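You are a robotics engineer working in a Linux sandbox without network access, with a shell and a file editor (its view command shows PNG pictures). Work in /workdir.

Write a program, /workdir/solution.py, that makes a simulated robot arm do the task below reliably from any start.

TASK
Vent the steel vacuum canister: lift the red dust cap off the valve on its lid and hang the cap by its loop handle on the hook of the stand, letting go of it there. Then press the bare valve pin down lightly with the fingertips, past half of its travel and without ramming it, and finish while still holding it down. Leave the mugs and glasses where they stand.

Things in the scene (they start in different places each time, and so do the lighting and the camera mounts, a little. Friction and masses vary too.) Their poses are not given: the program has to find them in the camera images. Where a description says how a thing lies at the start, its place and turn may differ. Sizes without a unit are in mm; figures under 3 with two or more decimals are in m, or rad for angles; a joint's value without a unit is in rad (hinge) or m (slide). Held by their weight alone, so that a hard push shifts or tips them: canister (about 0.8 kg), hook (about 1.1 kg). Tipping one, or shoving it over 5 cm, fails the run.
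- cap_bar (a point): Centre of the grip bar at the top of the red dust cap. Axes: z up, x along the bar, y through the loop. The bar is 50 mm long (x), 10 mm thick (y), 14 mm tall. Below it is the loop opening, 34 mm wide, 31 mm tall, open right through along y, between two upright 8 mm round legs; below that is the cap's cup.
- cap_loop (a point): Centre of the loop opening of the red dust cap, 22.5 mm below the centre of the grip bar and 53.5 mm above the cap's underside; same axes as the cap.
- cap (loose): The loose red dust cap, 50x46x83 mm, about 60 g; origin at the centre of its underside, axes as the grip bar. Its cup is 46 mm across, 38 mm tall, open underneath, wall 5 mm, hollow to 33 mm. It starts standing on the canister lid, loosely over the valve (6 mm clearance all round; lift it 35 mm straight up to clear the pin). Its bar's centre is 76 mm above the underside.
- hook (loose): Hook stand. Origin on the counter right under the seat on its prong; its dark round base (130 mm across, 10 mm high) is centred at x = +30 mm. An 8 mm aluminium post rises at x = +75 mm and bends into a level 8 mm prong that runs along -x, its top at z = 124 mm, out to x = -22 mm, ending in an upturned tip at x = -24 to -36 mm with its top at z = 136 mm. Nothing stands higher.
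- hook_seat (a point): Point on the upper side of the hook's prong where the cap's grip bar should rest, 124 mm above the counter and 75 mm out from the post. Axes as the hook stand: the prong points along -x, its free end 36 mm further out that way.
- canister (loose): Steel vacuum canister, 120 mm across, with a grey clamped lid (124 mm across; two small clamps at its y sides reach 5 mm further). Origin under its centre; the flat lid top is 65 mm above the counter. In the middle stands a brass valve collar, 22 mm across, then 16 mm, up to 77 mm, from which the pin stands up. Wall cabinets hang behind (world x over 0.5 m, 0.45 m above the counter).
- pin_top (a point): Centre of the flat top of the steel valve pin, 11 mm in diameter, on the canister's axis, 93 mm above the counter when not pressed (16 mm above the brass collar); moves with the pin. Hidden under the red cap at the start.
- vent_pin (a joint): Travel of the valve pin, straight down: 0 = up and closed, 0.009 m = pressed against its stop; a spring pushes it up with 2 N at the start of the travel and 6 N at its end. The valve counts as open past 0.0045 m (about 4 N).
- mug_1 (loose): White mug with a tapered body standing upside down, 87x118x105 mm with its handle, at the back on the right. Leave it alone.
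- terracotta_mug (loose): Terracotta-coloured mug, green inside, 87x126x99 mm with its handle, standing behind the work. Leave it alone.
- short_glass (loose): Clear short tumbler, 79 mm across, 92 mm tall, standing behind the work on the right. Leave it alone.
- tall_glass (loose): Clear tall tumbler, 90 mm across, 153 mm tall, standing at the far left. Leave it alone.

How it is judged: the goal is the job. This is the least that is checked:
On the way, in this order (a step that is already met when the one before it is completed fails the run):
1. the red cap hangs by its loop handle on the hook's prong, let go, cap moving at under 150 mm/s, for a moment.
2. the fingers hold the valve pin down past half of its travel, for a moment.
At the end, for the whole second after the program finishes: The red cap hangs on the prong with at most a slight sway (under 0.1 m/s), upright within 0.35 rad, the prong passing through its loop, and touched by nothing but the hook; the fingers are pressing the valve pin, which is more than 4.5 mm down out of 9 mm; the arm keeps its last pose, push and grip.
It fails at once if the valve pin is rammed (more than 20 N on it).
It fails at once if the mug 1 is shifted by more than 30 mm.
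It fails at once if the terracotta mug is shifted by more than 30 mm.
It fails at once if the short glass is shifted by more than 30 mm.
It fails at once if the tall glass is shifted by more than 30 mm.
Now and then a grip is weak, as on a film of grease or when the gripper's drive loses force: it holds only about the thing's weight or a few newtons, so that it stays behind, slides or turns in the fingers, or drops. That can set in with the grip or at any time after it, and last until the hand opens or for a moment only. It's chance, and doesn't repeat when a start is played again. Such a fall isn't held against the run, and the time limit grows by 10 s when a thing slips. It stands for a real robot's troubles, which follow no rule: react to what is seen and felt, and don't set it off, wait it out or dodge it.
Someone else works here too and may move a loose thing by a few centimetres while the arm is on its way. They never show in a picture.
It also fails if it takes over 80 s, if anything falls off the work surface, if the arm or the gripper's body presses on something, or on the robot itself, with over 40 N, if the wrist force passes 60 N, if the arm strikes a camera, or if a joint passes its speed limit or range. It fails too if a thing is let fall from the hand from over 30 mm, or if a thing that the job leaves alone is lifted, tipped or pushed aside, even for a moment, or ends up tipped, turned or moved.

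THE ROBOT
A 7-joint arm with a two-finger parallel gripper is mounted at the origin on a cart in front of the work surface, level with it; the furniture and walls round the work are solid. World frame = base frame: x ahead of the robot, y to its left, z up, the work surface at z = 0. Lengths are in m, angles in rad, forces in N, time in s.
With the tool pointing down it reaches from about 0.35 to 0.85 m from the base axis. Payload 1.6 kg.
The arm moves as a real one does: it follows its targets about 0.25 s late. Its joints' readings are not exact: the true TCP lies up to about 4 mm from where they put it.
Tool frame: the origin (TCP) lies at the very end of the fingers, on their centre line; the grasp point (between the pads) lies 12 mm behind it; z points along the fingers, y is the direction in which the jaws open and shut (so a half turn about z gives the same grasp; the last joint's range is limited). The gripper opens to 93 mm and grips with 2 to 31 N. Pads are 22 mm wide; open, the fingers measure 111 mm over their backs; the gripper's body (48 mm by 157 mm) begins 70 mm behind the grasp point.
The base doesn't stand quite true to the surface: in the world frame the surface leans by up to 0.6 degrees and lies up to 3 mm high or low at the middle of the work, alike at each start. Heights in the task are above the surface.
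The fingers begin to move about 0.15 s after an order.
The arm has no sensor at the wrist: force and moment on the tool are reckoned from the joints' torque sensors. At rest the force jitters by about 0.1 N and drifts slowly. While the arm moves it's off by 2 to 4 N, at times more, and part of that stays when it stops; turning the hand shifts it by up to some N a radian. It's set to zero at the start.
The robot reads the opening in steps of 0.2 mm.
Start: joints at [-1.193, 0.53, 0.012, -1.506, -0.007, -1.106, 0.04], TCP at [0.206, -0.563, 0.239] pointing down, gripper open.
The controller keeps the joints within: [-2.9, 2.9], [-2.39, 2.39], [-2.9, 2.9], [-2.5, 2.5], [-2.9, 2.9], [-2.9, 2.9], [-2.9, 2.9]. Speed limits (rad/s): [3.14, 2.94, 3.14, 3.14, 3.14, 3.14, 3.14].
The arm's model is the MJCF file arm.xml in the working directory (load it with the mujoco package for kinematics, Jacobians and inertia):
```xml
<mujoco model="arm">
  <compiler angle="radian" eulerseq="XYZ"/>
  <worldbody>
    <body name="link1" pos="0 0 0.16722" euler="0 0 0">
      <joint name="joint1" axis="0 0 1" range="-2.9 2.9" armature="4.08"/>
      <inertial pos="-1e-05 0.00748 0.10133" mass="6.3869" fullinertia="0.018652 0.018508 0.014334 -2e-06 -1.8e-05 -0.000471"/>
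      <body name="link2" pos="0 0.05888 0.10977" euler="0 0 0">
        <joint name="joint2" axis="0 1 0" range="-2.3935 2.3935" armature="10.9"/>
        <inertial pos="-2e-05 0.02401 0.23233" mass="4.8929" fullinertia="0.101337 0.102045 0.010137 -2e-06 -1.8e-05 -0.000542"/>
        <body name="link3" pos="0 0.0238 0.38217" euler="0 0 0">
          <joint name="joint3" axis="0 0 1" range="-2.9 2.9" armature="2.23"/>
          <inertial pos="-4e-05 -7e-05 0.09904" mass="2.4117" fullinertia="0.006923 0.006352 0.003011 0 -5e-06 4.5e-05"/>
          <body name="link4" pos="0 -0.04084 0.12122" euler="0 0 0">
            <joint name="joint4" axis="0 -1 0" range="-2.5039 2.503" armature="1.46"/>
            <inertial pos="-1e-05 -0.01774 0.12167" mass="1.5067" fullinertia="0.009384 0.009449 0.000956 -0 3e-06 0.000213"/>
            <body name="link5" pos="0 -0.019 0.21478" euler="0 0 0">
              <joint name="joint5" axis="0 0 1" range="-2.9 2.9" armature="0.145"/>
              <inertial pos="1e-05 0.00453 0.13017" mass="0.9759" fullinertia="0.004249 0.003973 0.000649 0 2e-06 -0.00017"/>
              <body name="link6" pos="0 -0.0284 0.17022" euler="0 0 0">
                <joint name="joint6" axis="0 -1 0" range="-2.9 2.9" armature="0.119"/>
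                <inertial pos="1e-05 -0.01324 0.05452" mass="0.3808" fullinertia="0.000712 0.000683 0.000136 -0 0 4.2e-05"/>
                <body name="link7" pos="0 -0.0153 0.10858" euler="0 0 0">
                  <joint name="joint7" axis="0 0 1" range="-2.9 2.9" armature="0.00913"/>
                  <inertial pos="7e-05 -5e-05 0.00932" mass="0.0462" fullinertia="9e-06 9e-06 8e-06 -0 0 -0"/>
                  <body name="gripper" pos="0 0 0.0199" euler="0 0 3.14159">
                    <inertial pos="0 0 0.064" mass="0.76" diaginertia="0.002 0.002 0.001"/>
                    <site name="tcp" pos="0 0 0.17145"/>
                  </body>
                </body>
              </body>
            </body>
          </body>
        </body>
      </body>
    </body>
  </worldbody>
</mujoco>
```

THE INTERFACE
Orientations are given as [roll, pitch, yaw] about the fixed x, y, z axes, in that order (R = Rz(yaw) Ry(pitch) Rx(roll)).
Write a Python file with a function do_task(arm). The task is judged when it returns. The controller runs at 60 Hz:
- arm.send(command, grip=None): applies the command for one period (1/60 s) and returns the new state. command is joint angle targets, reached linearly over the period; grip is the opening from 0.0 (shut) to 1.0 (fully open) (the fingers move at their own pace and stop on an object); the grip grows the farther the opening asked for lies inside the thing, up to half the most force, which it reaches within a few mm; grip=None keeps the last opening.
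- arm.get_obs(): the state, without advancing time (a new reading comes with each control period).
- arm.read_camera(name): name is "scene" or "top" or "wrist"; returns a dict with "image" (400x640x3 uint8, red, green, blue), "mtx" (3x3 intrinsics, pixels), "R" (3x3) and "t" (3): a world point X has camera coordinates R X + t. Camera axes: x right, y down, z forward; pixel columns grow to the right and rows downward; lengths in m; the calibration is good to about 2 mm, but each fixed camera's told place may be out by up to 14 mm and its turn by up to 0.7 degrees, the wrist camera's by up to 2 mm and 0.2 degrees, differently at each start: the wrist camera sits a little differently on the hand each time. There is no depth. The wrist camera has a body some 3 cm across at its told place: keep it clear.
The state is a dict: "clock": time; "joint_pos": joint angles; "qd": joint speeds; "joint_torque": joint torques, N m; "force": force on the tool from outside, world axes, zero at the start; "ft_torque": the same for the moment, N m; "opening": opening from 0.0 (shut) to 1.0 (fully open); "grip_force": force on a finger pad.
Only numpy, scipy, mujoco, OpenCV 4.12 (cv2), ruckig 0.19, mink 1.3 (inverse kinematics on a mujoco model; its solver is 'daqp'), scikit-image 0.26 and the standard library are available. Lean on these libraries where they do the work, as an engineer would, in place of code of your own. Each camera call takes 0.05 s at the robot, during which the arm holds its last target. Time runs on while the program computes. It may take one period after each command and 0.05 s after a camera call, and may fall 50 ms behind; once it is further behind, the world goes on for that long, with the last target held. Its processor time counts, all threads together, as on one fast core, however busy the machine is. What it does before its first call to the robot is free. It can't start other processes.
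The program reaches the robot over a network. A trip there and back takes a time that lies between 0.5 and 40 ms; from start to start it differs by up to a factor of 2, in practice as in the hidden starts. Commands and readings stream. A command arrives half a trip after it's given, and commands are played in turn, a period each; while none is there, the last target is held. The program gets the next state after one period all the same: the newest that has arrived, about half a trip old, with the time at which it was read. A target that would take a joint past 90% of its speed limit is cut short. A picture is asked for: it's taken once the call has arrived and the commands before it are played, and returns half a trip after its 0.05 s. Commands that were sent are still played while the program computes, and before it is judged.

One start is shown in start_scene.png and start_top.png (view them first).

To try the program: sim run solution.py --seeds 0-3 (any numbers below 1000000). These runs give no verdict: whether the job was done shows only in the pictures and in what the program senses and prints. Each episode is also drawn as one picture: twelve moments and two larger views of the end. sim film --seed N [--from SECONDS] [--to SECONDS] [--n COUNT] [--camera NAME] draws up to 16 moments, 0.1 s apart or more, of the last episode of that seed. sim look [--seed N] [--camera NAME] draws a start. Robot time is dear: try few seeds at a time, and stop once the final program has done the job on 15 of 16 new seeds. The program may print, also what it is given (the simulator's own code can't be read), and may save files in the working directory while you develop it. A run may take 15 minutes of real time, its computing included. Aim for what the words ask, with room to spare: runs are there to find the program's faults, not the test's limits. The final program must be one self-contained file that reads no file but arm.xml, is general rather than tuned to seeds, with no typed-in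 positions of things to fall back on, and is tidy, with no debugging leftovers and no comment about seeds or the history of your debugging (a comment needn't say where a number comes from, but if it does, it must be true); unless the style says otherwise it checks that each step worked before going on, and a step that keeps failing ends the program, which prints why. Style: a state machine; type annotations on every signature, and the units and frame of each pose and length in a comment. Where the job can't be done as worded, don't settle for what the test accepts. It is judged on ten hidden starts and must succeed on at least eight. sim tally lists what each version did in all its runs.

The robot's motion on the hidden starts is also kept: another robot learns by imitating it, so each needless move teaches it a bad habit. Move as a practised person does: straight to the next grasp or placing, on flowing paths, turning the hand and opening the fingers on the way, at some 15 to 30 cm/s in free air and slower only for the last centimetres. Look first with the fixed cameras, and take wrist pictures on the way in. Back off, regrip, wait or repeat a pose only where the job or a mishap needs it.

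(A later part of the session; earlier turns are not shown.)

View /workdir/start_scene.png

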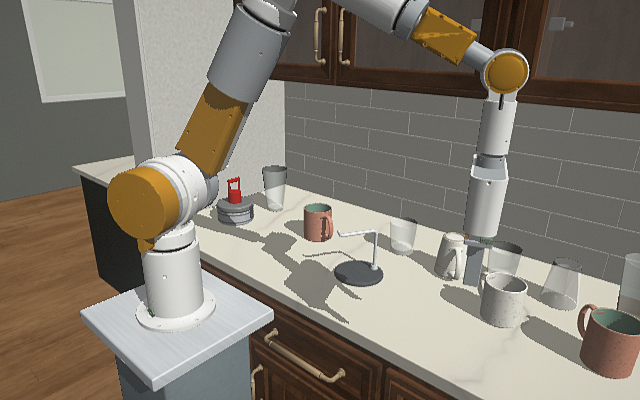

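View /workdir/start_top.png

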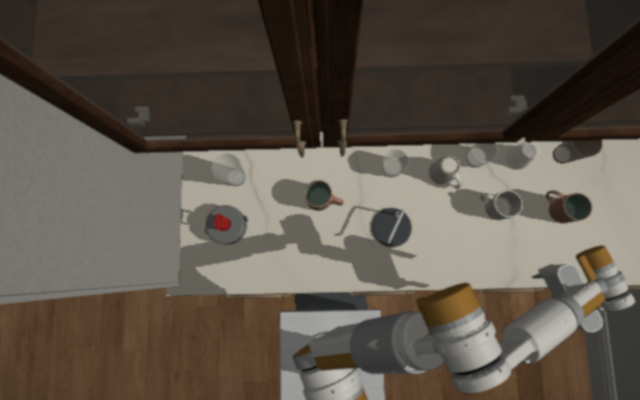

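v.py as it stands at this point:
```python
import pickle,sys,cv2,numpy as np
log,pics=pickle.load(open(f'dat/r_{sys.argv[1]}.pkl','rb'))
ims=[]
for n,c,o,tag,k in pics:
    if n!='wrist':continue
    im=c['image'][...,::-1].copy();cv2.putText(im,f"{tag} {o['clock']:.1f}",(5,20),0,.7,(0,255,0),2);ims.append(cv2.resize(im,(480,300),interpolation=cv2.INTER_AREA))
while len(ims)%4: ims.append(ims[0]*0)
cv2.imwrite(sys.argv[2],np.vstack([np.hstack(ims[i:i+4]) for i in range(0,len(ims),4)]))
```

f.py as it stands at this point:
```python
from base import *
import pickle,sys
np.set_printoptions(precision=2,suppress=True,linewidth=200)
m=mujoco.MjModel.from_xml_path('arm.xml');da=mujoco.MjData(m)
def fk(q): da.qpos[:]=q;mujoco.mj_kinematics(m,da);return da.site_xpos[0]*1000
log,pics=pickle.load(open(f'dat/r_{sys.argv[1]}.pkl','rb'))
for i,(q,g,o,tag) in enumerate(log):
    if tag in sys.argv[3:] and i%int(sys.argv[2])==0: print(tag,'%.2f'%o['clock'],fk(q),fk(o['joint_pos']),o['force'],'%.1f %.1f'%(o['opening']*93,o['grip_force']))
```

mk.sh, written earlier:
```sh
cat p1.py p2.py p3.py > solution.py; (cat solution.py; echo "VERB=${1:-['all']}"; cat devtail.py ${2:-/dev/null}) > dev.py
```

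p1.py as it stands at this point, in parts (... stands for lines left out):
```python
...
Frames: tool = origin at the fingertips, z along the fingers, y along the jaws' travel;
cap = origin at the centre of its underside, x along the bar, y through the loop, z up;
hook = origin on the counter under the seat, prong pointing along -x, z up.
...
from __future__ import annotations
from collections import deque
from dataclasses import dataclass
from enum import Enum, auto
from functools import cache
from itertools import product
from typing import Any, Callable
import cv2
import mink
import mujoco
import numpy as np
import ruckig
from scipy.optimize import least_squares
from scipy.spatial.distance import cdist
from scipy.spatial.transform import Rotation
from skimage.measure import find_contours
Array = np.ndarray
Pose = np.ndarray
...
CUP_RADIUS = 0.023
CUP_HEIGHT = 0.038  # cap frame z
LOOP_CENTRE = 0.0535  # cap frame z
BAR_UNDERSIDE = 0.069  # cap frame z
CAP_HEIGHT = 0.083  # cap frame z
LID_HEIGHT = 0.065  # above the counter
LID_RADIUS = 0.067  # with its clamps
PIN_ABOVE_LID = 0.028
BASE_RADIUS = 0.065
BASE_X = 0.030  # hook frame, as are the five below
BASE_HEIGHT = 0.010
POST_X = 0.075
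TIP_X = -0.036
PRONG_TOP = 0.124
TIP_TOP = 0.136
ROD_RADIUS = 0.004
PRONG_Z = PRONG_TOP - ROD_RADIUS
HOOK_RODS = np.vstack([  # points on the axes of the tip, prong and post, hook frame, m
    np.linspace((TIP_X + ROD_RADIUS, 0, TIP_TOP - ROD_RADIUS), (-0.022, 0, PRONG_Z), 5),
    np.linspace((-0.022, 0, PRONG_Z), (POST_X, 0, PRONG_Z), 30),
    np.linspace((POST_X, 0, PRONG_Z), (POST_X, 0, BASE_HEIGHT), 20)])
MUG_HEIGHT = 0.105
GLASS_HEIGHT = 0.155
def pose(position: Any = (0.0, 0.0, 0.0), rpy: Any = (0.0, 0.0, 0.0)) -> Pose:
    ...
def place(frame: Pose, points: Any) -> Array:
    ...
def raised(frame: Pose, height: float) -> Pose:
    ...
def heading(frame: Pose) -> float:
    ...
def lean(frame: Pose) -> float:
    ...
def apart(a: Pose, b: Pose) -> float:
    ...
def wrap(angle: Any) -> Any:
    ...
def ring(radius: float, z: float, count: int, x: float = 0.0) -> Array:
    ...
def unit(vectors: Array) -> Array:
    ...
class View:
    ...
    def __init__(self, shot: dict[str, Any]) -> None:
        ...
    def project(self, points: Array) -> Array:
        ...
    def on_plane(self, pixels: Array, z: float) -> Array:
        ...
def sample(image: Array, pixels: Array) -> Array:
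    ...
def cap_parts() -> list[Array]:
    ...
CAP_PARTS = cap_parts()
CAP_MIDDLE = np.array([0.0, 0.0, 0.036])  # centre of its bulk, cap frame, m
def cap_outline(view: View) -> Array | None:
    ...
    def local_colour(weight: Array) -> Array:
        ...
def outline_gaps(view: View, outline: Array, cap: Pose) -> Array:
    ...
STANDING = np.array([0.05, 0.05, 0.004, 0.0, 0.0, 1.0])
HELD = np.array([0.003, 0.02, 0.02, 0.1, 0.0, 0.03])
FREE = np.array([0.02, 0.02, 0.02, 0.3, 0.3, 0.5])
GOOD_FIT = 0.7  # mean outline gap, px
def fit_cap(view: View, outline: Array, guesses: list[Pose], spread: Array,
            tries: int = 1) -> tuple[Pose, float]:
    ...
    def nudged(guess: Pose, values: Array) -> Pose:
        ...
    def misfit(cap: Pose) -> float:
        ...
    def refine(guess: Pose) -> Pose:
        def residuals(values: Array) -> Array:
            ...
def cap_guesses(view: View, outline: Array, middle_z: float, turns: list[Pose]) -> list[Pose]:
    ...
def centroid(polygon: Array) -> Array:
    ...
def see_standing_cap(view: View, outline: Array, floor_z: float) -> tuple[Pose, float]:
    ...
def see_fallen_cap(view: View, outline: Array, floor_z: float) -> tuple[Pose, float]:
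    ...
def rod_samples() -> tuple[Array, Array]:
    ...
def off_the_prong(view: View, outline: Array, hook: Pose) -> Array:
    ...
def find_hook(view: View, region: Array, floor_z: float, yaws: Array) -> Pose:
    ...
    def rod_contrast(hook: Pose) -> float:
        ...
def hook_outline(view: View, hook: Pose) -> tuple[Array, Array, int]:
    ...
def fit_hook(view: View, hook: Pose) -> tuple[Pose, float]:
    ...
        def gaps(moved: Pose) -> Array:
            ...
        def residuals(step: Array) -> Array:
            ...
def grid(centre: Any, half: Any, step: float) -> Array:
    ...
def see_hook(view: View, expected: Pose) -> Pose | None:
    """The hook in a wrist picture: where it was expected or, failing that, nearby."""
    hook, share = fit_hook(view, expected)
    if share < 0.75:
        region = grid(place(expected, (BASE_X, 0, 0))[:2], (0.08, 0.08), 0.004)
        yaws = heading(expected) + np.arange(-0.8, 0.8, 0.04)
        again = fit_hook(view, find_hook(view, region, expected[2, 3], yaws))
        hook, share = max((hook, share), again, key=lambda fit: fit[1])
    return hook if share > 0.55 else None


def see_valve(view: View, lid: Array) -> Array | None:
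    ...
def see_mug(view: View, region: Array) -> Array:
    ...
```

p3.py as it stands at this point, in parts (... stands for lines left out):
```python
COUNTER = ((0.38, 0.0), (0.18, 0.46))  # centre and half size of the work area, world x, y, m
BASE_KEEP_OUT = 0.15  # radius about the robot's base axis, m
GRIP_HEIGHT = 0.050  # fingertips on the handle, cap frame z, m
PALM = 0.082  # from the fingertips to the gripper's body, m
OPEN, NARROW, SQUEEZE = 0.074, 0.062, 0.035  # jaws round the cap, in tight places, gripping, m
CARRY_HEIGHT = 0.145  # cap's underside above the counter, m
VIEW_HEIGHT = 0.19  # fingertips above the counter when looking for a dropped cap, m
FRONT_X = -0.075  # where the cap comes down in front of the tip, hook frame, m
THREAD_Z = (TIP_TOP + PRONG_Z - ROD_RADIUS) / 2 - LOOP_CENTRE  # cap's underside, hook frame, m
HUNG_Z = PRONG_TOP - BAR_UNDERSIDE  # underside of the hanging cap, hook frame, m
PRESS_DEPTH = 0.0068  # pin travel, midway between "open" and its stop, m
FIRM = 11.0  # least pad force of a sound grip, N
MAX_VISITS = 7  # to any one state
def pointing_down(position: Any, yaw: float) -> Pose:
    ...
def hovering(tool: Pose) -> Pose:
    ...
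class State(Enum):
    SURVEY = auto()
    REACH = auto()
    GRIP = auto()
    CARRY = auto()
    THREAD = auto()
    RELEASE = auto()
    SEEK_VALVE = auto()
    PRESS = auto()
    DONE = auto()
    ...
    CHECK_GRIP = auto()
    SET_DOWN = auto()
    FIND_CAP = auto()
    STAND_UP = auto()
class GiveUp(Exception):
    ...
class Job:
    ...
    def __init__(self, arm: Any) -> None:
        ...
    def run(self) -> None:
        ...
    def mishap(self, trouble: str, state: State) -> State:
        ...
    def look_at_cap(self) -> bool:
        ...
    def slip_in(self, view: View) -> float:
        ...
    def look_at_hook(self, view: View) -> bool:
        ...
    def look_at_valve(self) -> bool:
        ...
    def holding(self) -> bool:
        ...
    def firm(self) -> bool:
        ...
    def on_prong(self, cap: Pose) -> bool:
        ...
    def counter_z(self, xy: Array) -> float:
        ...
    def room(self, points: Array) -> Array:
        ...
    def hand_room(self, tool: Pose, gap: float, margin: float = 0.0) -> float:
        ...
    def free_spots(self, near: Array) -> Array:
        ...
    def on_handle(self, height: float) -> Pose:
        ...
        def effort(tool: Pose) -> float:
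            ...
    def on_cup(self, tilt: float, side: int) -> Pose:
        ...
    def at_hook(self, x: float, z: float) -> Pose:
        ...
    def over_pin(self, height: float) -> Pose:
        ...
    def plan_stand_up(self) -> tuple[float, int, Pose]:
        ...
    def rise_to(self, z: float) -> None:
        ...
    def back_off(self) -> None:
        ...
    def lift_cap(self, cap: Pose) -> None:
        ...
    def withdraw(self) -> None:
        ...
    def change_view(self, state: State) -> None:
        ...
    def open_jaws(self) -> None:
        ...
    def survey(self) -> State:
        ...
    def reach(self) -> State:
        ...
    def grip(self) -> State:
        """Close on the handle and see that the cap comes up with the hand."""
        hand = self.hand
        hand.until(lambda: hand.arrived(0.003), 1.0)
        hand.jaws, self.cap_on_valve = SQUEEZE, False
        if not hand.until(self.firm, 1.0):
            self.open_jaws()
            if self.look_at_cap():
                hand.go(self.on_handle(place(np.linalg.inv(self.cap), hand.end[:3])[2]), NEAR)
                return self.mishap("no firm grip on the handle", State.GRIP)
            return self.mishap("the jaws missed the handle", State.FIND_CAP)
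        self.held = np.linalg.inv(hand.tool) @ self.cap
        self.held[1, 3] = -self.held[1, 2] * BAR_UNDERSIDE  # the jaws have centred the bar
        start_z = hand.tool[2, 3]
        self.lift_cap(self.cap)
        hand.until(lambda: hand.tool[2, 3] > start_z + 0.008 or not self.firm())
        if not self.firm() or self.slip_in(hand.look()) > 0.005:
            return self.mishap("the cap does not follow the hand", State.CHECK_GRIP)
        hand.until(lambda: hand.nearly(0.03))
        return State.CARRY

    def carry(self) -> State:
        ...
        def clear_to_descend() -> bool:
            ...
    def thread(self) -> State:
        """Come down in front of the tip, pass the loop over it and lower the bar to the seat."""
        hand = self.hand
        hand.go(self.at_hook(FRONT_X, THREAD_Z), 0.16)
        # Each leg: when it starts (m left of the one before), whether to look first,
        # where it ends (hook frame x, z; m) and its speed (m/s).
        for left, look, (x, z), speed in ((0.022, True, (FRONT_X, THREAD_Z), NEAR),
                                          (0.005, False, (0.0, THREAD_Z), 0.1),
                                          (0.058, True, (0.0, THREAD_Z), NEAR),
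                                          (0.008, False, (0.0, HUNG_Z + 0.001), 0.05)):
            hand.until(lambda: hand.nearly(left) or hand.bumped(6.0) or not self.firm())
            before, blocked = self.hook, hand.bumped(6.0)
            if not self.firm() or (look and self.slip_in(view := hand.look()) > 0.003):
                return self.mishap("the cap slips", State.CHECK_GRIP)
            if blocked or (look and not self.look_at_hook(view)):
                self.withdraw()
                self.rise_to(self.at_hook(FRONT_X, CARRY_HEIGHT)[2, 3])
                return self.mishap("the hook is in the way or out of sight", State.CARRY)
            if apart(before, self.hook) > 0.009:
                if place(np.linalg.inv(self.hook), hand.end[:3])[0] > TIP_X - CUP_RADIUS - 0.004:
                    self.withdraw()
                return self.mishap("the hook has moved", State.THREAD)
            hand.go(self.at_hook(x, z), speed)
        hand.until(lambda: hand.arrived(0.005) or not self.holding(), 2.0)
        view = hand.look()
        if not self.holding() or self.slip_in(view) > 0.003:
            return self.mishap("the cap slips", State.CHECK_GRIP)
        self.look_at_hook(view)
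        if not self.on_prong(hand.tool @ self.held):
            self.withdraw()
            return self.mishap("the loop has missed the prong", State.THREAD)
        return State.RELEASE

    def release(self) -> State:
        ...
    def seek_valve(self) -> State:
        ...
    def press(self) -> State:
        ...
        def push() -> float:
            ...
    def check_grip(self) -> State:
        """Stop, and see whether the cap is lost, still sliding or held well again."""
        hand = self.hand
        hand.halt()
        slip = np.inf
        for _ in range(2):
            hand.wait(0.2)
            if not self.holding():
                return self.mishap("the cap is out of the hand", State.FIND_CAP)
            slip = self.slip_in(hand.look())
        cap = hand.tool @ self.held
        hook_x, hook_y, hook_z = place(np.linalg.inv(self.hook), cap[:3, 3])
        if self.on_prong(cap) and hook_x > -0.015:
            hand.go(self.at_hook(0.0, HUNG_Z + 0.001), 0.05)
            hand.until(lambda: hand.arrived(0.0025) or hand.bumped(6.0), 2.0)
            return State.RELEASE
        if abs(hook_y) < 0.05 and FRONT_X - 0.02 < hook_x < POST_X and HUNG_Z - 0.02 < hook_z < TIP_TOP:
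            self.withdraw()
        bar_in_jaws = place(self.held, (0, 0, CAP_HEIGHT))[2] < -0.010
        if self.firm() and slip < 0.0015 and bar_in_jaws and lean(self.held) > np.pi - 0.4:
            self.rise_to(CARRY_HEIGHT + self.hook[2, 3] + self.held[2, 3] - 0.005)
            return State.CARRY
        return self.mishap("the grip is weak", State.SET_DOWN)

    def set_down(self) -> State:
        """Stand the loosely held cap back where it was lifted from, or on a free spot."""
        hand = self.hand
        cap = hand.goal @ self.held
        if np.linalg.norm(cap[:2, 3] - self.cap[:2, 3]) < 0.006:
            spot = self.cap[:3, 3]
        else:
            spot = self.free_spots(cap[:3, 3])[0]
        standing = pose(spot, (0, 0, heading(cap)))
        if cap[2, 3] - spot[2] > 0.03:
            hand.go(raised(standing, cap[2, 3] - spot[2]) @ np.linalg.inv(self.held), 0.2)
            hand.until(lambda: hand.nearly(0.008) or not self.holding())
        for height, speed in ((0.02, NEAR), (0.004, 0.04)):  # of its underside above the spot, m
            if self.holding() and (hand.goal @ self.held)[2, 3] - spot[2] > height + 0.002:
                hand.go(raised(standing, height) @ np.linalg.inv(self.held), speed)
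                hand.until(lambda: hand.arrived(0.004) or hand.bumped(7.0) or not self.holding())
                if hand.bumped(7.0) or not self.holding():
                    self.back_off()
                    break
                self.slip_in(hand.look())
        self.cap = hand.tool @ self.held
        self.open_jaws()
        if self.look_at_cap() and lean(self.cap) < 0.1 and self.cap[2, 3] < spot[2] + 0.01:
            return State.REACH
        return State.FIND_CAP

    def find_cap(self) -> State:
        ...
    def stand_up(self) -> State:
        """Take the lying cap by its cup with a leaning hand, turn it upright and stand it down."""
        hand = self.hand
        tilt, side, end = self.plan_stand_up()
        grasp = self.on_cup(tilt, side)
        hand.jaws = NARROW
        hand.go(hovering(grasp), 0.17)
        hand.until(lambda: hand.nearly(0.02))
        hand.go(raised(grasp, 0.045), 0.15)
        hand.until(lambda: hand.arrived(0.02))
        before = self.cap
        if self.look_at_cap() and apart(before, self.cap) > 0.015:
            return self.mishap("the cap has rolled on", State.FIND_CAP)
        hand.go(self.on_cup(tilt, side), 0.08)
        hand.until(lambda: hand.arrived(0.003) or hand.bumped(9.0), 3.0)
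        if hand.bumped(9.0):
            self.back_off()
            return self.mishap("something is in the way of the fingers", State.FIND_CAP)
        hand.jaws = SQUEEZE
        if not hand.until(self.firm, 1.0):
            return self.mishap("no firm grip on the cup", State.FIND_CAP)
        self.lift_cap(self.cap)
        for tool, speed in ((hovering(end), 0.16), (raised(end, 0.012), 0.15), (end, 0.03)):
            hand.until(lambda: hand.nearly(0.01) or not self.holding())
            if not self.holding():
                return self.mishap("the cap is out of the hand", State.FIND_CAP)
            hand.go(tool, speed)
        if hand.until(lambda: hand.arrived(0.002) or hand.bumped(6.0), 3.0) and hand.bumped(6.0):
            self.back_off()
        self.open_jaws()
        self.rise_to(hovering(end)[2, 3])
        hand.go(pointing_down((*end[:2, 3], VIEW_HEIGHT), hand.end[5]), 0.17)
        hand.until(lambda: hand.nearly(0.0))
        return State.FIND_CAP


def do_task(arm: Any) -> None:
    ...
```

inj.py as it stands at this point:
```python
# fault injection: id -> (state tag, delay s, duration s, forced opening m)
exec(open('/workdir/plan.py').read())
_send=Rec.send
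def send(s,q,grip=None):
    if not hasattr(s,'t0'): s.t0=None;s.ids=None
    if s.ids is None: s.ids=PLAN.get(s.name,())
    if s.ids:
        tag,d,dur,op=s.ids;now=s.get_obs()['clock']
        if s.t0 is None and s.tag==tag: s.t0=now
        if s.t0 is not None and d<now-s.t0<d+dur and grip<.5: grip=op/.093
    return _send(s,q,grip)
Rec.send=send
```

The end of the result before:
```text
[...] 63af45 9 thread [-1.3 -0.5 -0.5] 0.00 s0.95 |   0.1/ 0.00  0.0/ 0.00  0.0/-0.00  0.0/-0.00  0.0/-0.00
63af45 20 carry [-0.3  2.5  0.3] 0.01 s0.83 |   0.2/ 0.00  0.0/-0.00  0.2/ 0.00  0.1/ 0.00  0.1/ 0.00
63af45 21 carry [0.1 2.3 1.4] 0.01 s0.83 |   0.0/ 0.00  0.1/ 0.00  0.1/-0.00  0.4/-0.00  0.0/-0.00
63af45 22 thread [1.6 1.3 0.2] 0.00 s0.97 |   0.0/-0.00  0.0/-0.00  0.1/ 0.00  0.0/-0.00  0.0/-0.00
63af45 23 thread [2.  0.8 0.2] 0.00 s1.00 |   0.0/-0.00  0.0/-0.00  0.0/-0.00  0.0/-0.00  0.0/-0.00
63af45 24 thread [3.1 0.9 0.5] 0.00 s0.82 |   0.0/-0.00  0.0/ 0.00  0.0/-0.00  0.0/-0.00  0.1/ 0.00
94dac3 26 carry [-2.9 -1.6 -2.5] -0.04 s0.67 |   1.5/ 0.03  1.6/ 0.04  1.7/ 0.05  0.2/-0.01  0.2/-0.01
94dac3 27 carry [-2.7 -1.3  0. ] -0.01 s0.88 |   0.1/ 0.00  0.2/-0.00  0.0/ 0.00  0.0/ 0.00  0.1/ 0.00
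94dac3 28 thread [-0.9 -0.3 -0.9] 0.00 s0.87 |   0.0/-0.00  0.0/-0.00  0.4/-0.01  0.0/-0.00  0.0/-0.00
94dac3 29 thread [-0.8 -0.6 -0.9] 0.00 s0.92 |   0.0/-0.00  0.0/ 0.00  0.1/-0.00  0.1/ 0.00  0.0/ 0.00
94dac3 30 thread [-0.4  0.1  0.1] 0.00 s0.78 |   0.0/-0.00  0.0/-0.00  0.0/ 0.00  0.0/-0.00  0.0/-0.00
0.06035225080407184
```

```bash
cd /workdir; python - <<'E'
def rep(s,a,b):
    assert s.count(a)==1,(s.count(a),a);return s.replace(a,b)
s=open('p1.py').read()
s=rep(s,"if share < 0.75:","if share < 0.62:");s=rep(s,"share > 0.55 else","share > 0.47 else")
open('p1.py','w').write(s)
s=open('p3.py').read()
s=rep(s,"if apart(before, self.hook) > 0.009:","if np.linalg.norm((self.hook - before)[:2, 3]) > 0.009:")
s=rep(s,'''        if self.on_prong(cap) and hook_x > -0.015:
''','''        if self.on_prong(cap):  # nearly there: hang it up
            if hook_x < -0.015:
                for x in (hook_x, 0.0):
                    hand.go(self.at_hook(x, THREAD_Z), 0.05)
                    hand.until(lambda: hand.nearly(0.002))
''')
s=rep(s,'''        if cap[2, 3] - spot[2] > 0.03:
            hand.go(raised(standing, cap[2, 3] - spot[2]) @ np.linalg.inv(self.held), 0.2)
''','''        if np.linalg.norm(cap[:2, 3] - spot[:2]) > 0.006:
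            way = np.linspace(cap[:3, 3], (*spot[:2], cap[2, 3]), 10)
            if self.room(np.vstack([way, way + (0, 0, LOOP_CENTRE)])).min() < CUP_RADIUS + 0.01:
                self.rise_to(hand.end[2] + spot[2] + CARRY_HEIGHT - cap[2, 3])
            height = (hand.goal @ self.held)[2, 3] - spot[2]
            hand.go(raised(standing, height) @ np.linalg.inv(self.held), 0.2)
''')
s=s.replace("hand.until(self.firm, 1.0)","hand.until(self.firm, 0.7)")
open('p3.py','w').write(s)
s=open('inj.py').read()
s=s.replace("if s.t0 is not None and d<now-s.t0<d+dur and grip<.5: grip=op/.093","if s.t0 is not None and d<now-s.t0 and grip>.5: s.ids=()\n        if s.t0 is not None and d<now-s.t0<d+dur and grip<.5: grip=op/.093")
s+='''
_op=Job.over_pin
def op(self,h):
    T=_op(self,h)
    return T@pose((0,OFF.get(self.hand.arm.name,0),0))
Job.over_pin=op
'''
open('inj.py','w').write(s)
E
cat > plan.py <<'E'
PLAN={'398153':('carry',0.9,.25,.056),'57ad95':('carry',1.0,30,.0492),'540cc1':('carry',.6,.09,.0515),'a2c3ae':('thread',1.5,.25,.056),'13606a':('carry',0.0,.25,.056)}
OFF={'d446b5':.0045,'540cc1':-.0045}
E
sh mk.sh "['find_cap','stand_up','set_down','check_grip','press']" inj.py; (sim run dev.py --seeds 3; sim run dev.py --seeds 6-10) | sed 's/ hook \[.*lid/ lid/'
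```

```text
seed 3: ran (20.72 s, 0.19 s of it while the program computed)
  peaks (forces smoothed over 0.04 s; joint_speed as a share of its limit): {'wrist_N': 6.39, 'joint_speed': 0.5}; upsets: ['hook was moved 25 mm at 5.3 s']
  printed:
    id 398153
    5.1 s: the cap slips; going to CHECK_GRIP
    5.3 s: the cap is out of the hand; going to FIND_CAP
    5.34 check_grip end tool [412.8  46.3 196. ] cap [ 436.5 -189.    69.5] -0.083/0.000 held [-0.   0.9 52. ] -1.566/3.138 lid [ 436.5 -189.    69.5] pad 0.0
    7.04 find_cap end tool [435.    6.1 190.1] cap [432.5  23.5  -0.3] 1.888/0.000 held [-0.   0.9 52. ] -1.566/3.138 lid [ 436.5 -189.    69.5] pad 0.0
    19.41 press end tool [ 437.6 -190.2   89.7] cap [440.4 280.9  57. ] 1.153/0.003 held [-0.6  0.5 61.8] -1.565/3.130 lid [ 437.6 -190.2   69.5] pad 2.3
seed 3 drawn, picture: /workdir/pics/film_34_3.png
1 run
seed 6: ran (16.76 s, 0.11 s of it while the program computed)
  peaks (forces smoothed over 0.04 s; joint_speed as a share of its limit): {'wrist_N': 4.88, 'joint_speed': 0.27}
  printed:
    id 57ad95
    15.45 press end tool [416.2 342.4  86.4] cap [ 429.1 -248.4   61.7] 1.362/0.002 held [-0.5  1.1 50.2] -1.562/3.131 lid [416.2 342.4  65.5] pad 2.3
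seed 7: ran (30.65 s, 0.47 s of it while the program computed)
  peaks (forces smoothed over 0.04 s; joint_speed as a share of its limit): {'wrist_N': 12.58, 'joint_speed': 0.55}
  printed:
    id 540cc1
    4.6 s: the cap slips; going to CHECK_GRIP
    4.8 s: the cap is out of the hand; going to FIND_CAP
    4.78 check_grip end tool [ 390.1 -140.5  195.9] cap [ 439.5 -279.8   68.3] 2.449/0.000 held [-0.4 -0.  50.5] -1.566/3.134 lid [ 439.5 -279.8   68.3] pad 0.0
    6.53 find_cap end tool [424.6 -61.4 190.1] cap [ 410.1 -101.6   29.4] 2.863/1.648 held [-0.4 -0.  50.5] -1.566/3.134 lid [ 439.5 -279.8   68.3] pad 0.0
    16.63 stand_up end tool [ 319.7 -122.7  188.4] cap [412.2 -99.5  38.9] 2.924/1.983 held [-0.4 -0.  50.5] -1.566/3.134 lid [ 439.5 -279.8   68.3] pad 0.0
    17.07 find_cap end tool [ 322.9 -124.4  190.7] cap [ 310.  -144.6    2.2] 2.785/0.000 held [-0.4 -0.  50.5] -1.566/3.134 lid [ 439.5 -279.8   68.3] pad 0.0
    29.33 press end tool [ 438.1 -275.3   90.4] cap [292.3 352.4  57. ] 1.953/0.001 held [-0.3 -0.4 59.5] -1.572/3.133 lid [ 439.7 -279.4   68.3] pad 2.3
seed 8: ran (18.87 s, 0.28 s of it while the program computed)
  peaks (forces smoothed over 0.04 s; joint_speed as a share of its limit): {'wrist_N': 6.34, 'joint_speed': 0.28}; upsets: ['hook was moved 16 mm at 8.1 s']
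  printed:
    id a2c3ae
    8.2 s: the hook has moved; going to THREAD
    9.3 s: the cap slips; going to CHECK_GRIP
    9.5 s: the cap is out of the hand; going to FIND_CAP
    9.53 check_grip end tool [ 429.4 -172.4  124.4] cap [383.  333.8  64.8] 0.246/0.000 held [-0.5 -0.2 50.7] 1.580/3.140 lid [383.  333.8  64.8] pad 0.0
    12.85 find_cap end tool [ 402.2 -172.4  190.1] cap [ 407.6 -167.5   68.1] 1.384/0.083 held [-0.5 -0.2 50.7] 1.580/3.140 lid [383.  333.8  64.8] pad 0.0
    17.56 press end tool [382.4 334.6  86.6] cap [ 407.6 -167.5   68.1] 1.384/0.083 held [-0.5 -0.2 50.7] 1.580/3.140 lid [382.4 334.7  64.8] pad 2.3
seed 9: ran (15.07 s, 0.13 s of it while the program computed)
  peaks (forces smoothed over 0.04 s; joint_speed as a share of its limit): {'wrist_N': 7.28, 'joint_speed': 0.39}; upsets: ['hook was moved 22 mm at 6.1 s']
  printed:
    id d446b5
    6.5 s: the hook has moved; going to THREAD
    13.75 press end tool [ 360.5 -238.8   90.5] cap [449.  225.4  58.3] -1.072/0.002 held [ 0.2  1.4 51. ] 1.567/3.132 lid [ 358.4 -234.8   69.9] pad 2.3
seed 10: ran (9.57 s, 0.29 s of it while the program computed)
  peaks (forces smoothed over 0.04 s; joint_speed as a share of its limit): {'wrist_N': 7.42, 'joint_speed': 0.27}
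  printed:
    id 13606a
    5.4 s: the cap slips; going to CHECK_GRIP
    5.6 s: the cap is out of the hand; going to FIND_CAP
    5.62 check_grip end tool [375.1 183.9 191. ] cap [376.2 190.1  64.3] -0.064/0.000 held [-0.9 -0.7 50.8] 1.581/3.138 lid [376.2 190.1  64.3] pad 0.0
    8.07 find_cap end tool [470.2 159.3 190.1] cap [548.9 119.8  19. ] -2.422/1.533 held [-0.9 -0.7 50.8] 1.581/3.138 lid [376.2 190.1  64.3] pad 0.0
    Giving up: the fallen cap lies where the hand cannot pick it up
seed 6 drawn, picture: /workdir/pics/film_39_6.png
seed 7 drawn, picture: /workdir/pics/film_39_7.png
seed 8 drawn, picture: /workdir/pics/film_39_8.png
seed 9 drawn, picture: /workdir/pics/film_39_9.png
seed 10 drawn, picture: /workdir/pics/film_39_10.png
5 run
```

View /workdir/pics/film_39_8.png

View /workdir/pics/film_39_10.png

```bash
cd /workdir; python v.py 540cc1 b.png; python f.py 57ad95 12 carry | cut -c1-120
```

View /workdir/b.png

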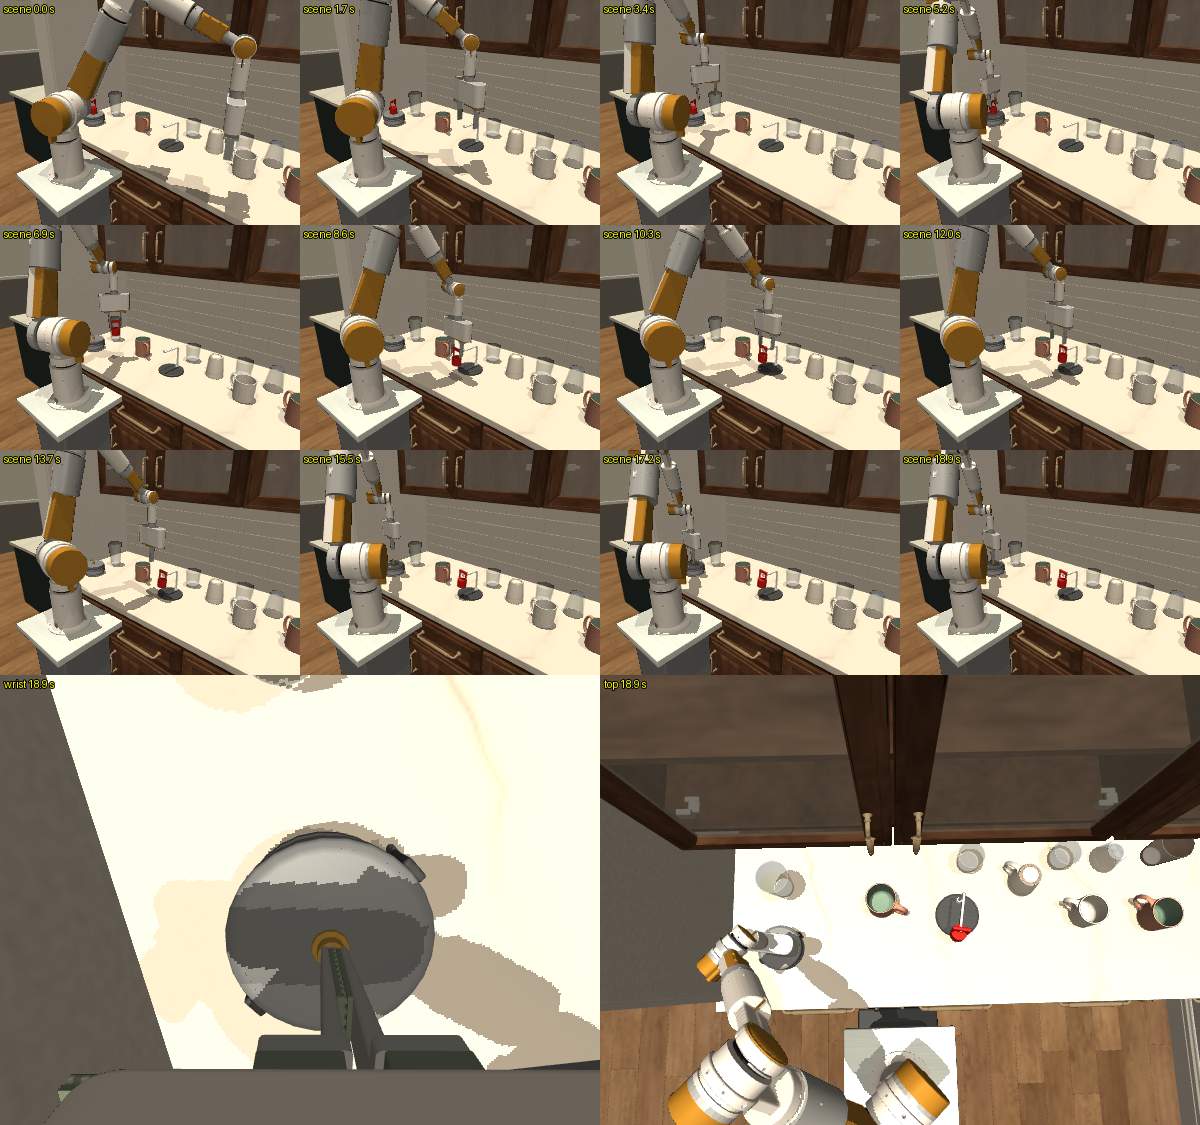

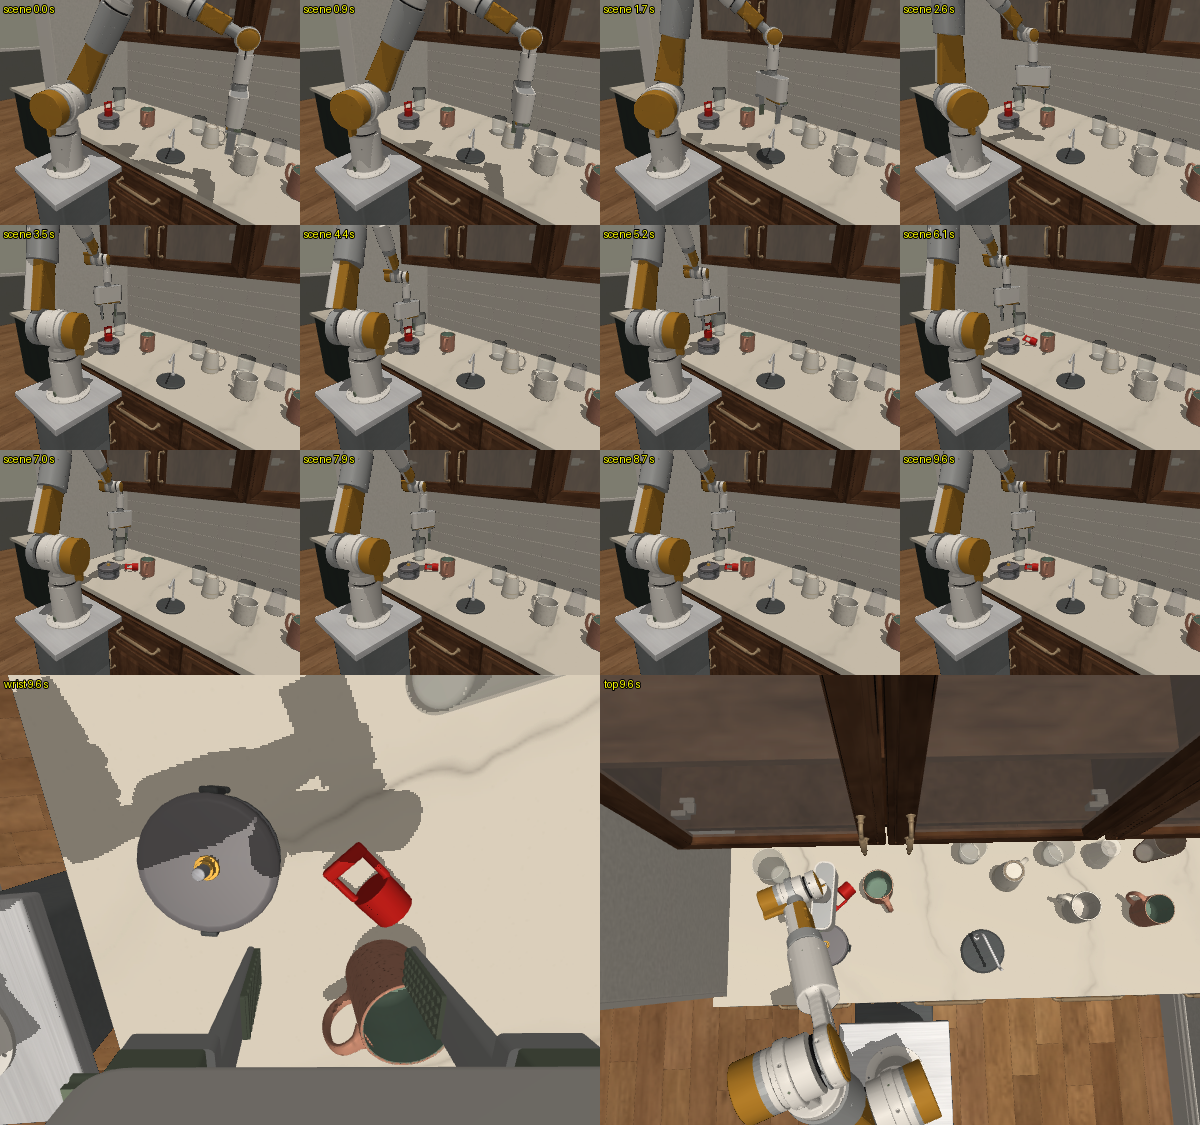

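```text
carry 5.76 [417.06 342.14 186.76] [416.64 341.96 145.65] [-9.36 -4.26 -0.78] 49.5 15.5
carry 5.96 [415.31 325.16 195.01] [417.39 342.57 178.76] [-7.87 -4.56 -2.09] 49.5 15.5
carry 6.16 [410.3  276.68 195.03] [415.71 328.66 191.99] [-7.11 -3.05 -0.43] 49.5 15.5
carry 6.36 [404.54 220.97 195.05] [411.33 285.43 193.84] [-8.33 -3.06 -0.89] 49.5 15.5
carry 6.56 [398.79 165.27 195.07] [406.34 232.21 195.01] [-8.46 -3.41 -1.15] 49.5 15.5
carry 6.76 [393.03 109.57 195.1 ] [400.75 176.89 195.23] [-7.26 -2.66 -1.47] 49.5 15.5
carry 6.96 [387.28  53.86 195.12] [394.99 121.33 195.27] [-7.15 -2.25 -0.31] 49.5 15.4
carry 7.16 [381.52  -1.84 195.14] [389.2   65.78 195.28] [-7.66 -2.07  0.35] 49.5 15.4
carry 7.36 [375.77 -57.54 195.17] [383.42  10.33 195.29] [-7.68 -2.12  0.73] 49.5 15.4
carry 7.56 [ 370.01 -113.25  195.19] [377.63 -45.11 195.29] [-5.65 -1.76 -0.32] 49.5 15.4
```

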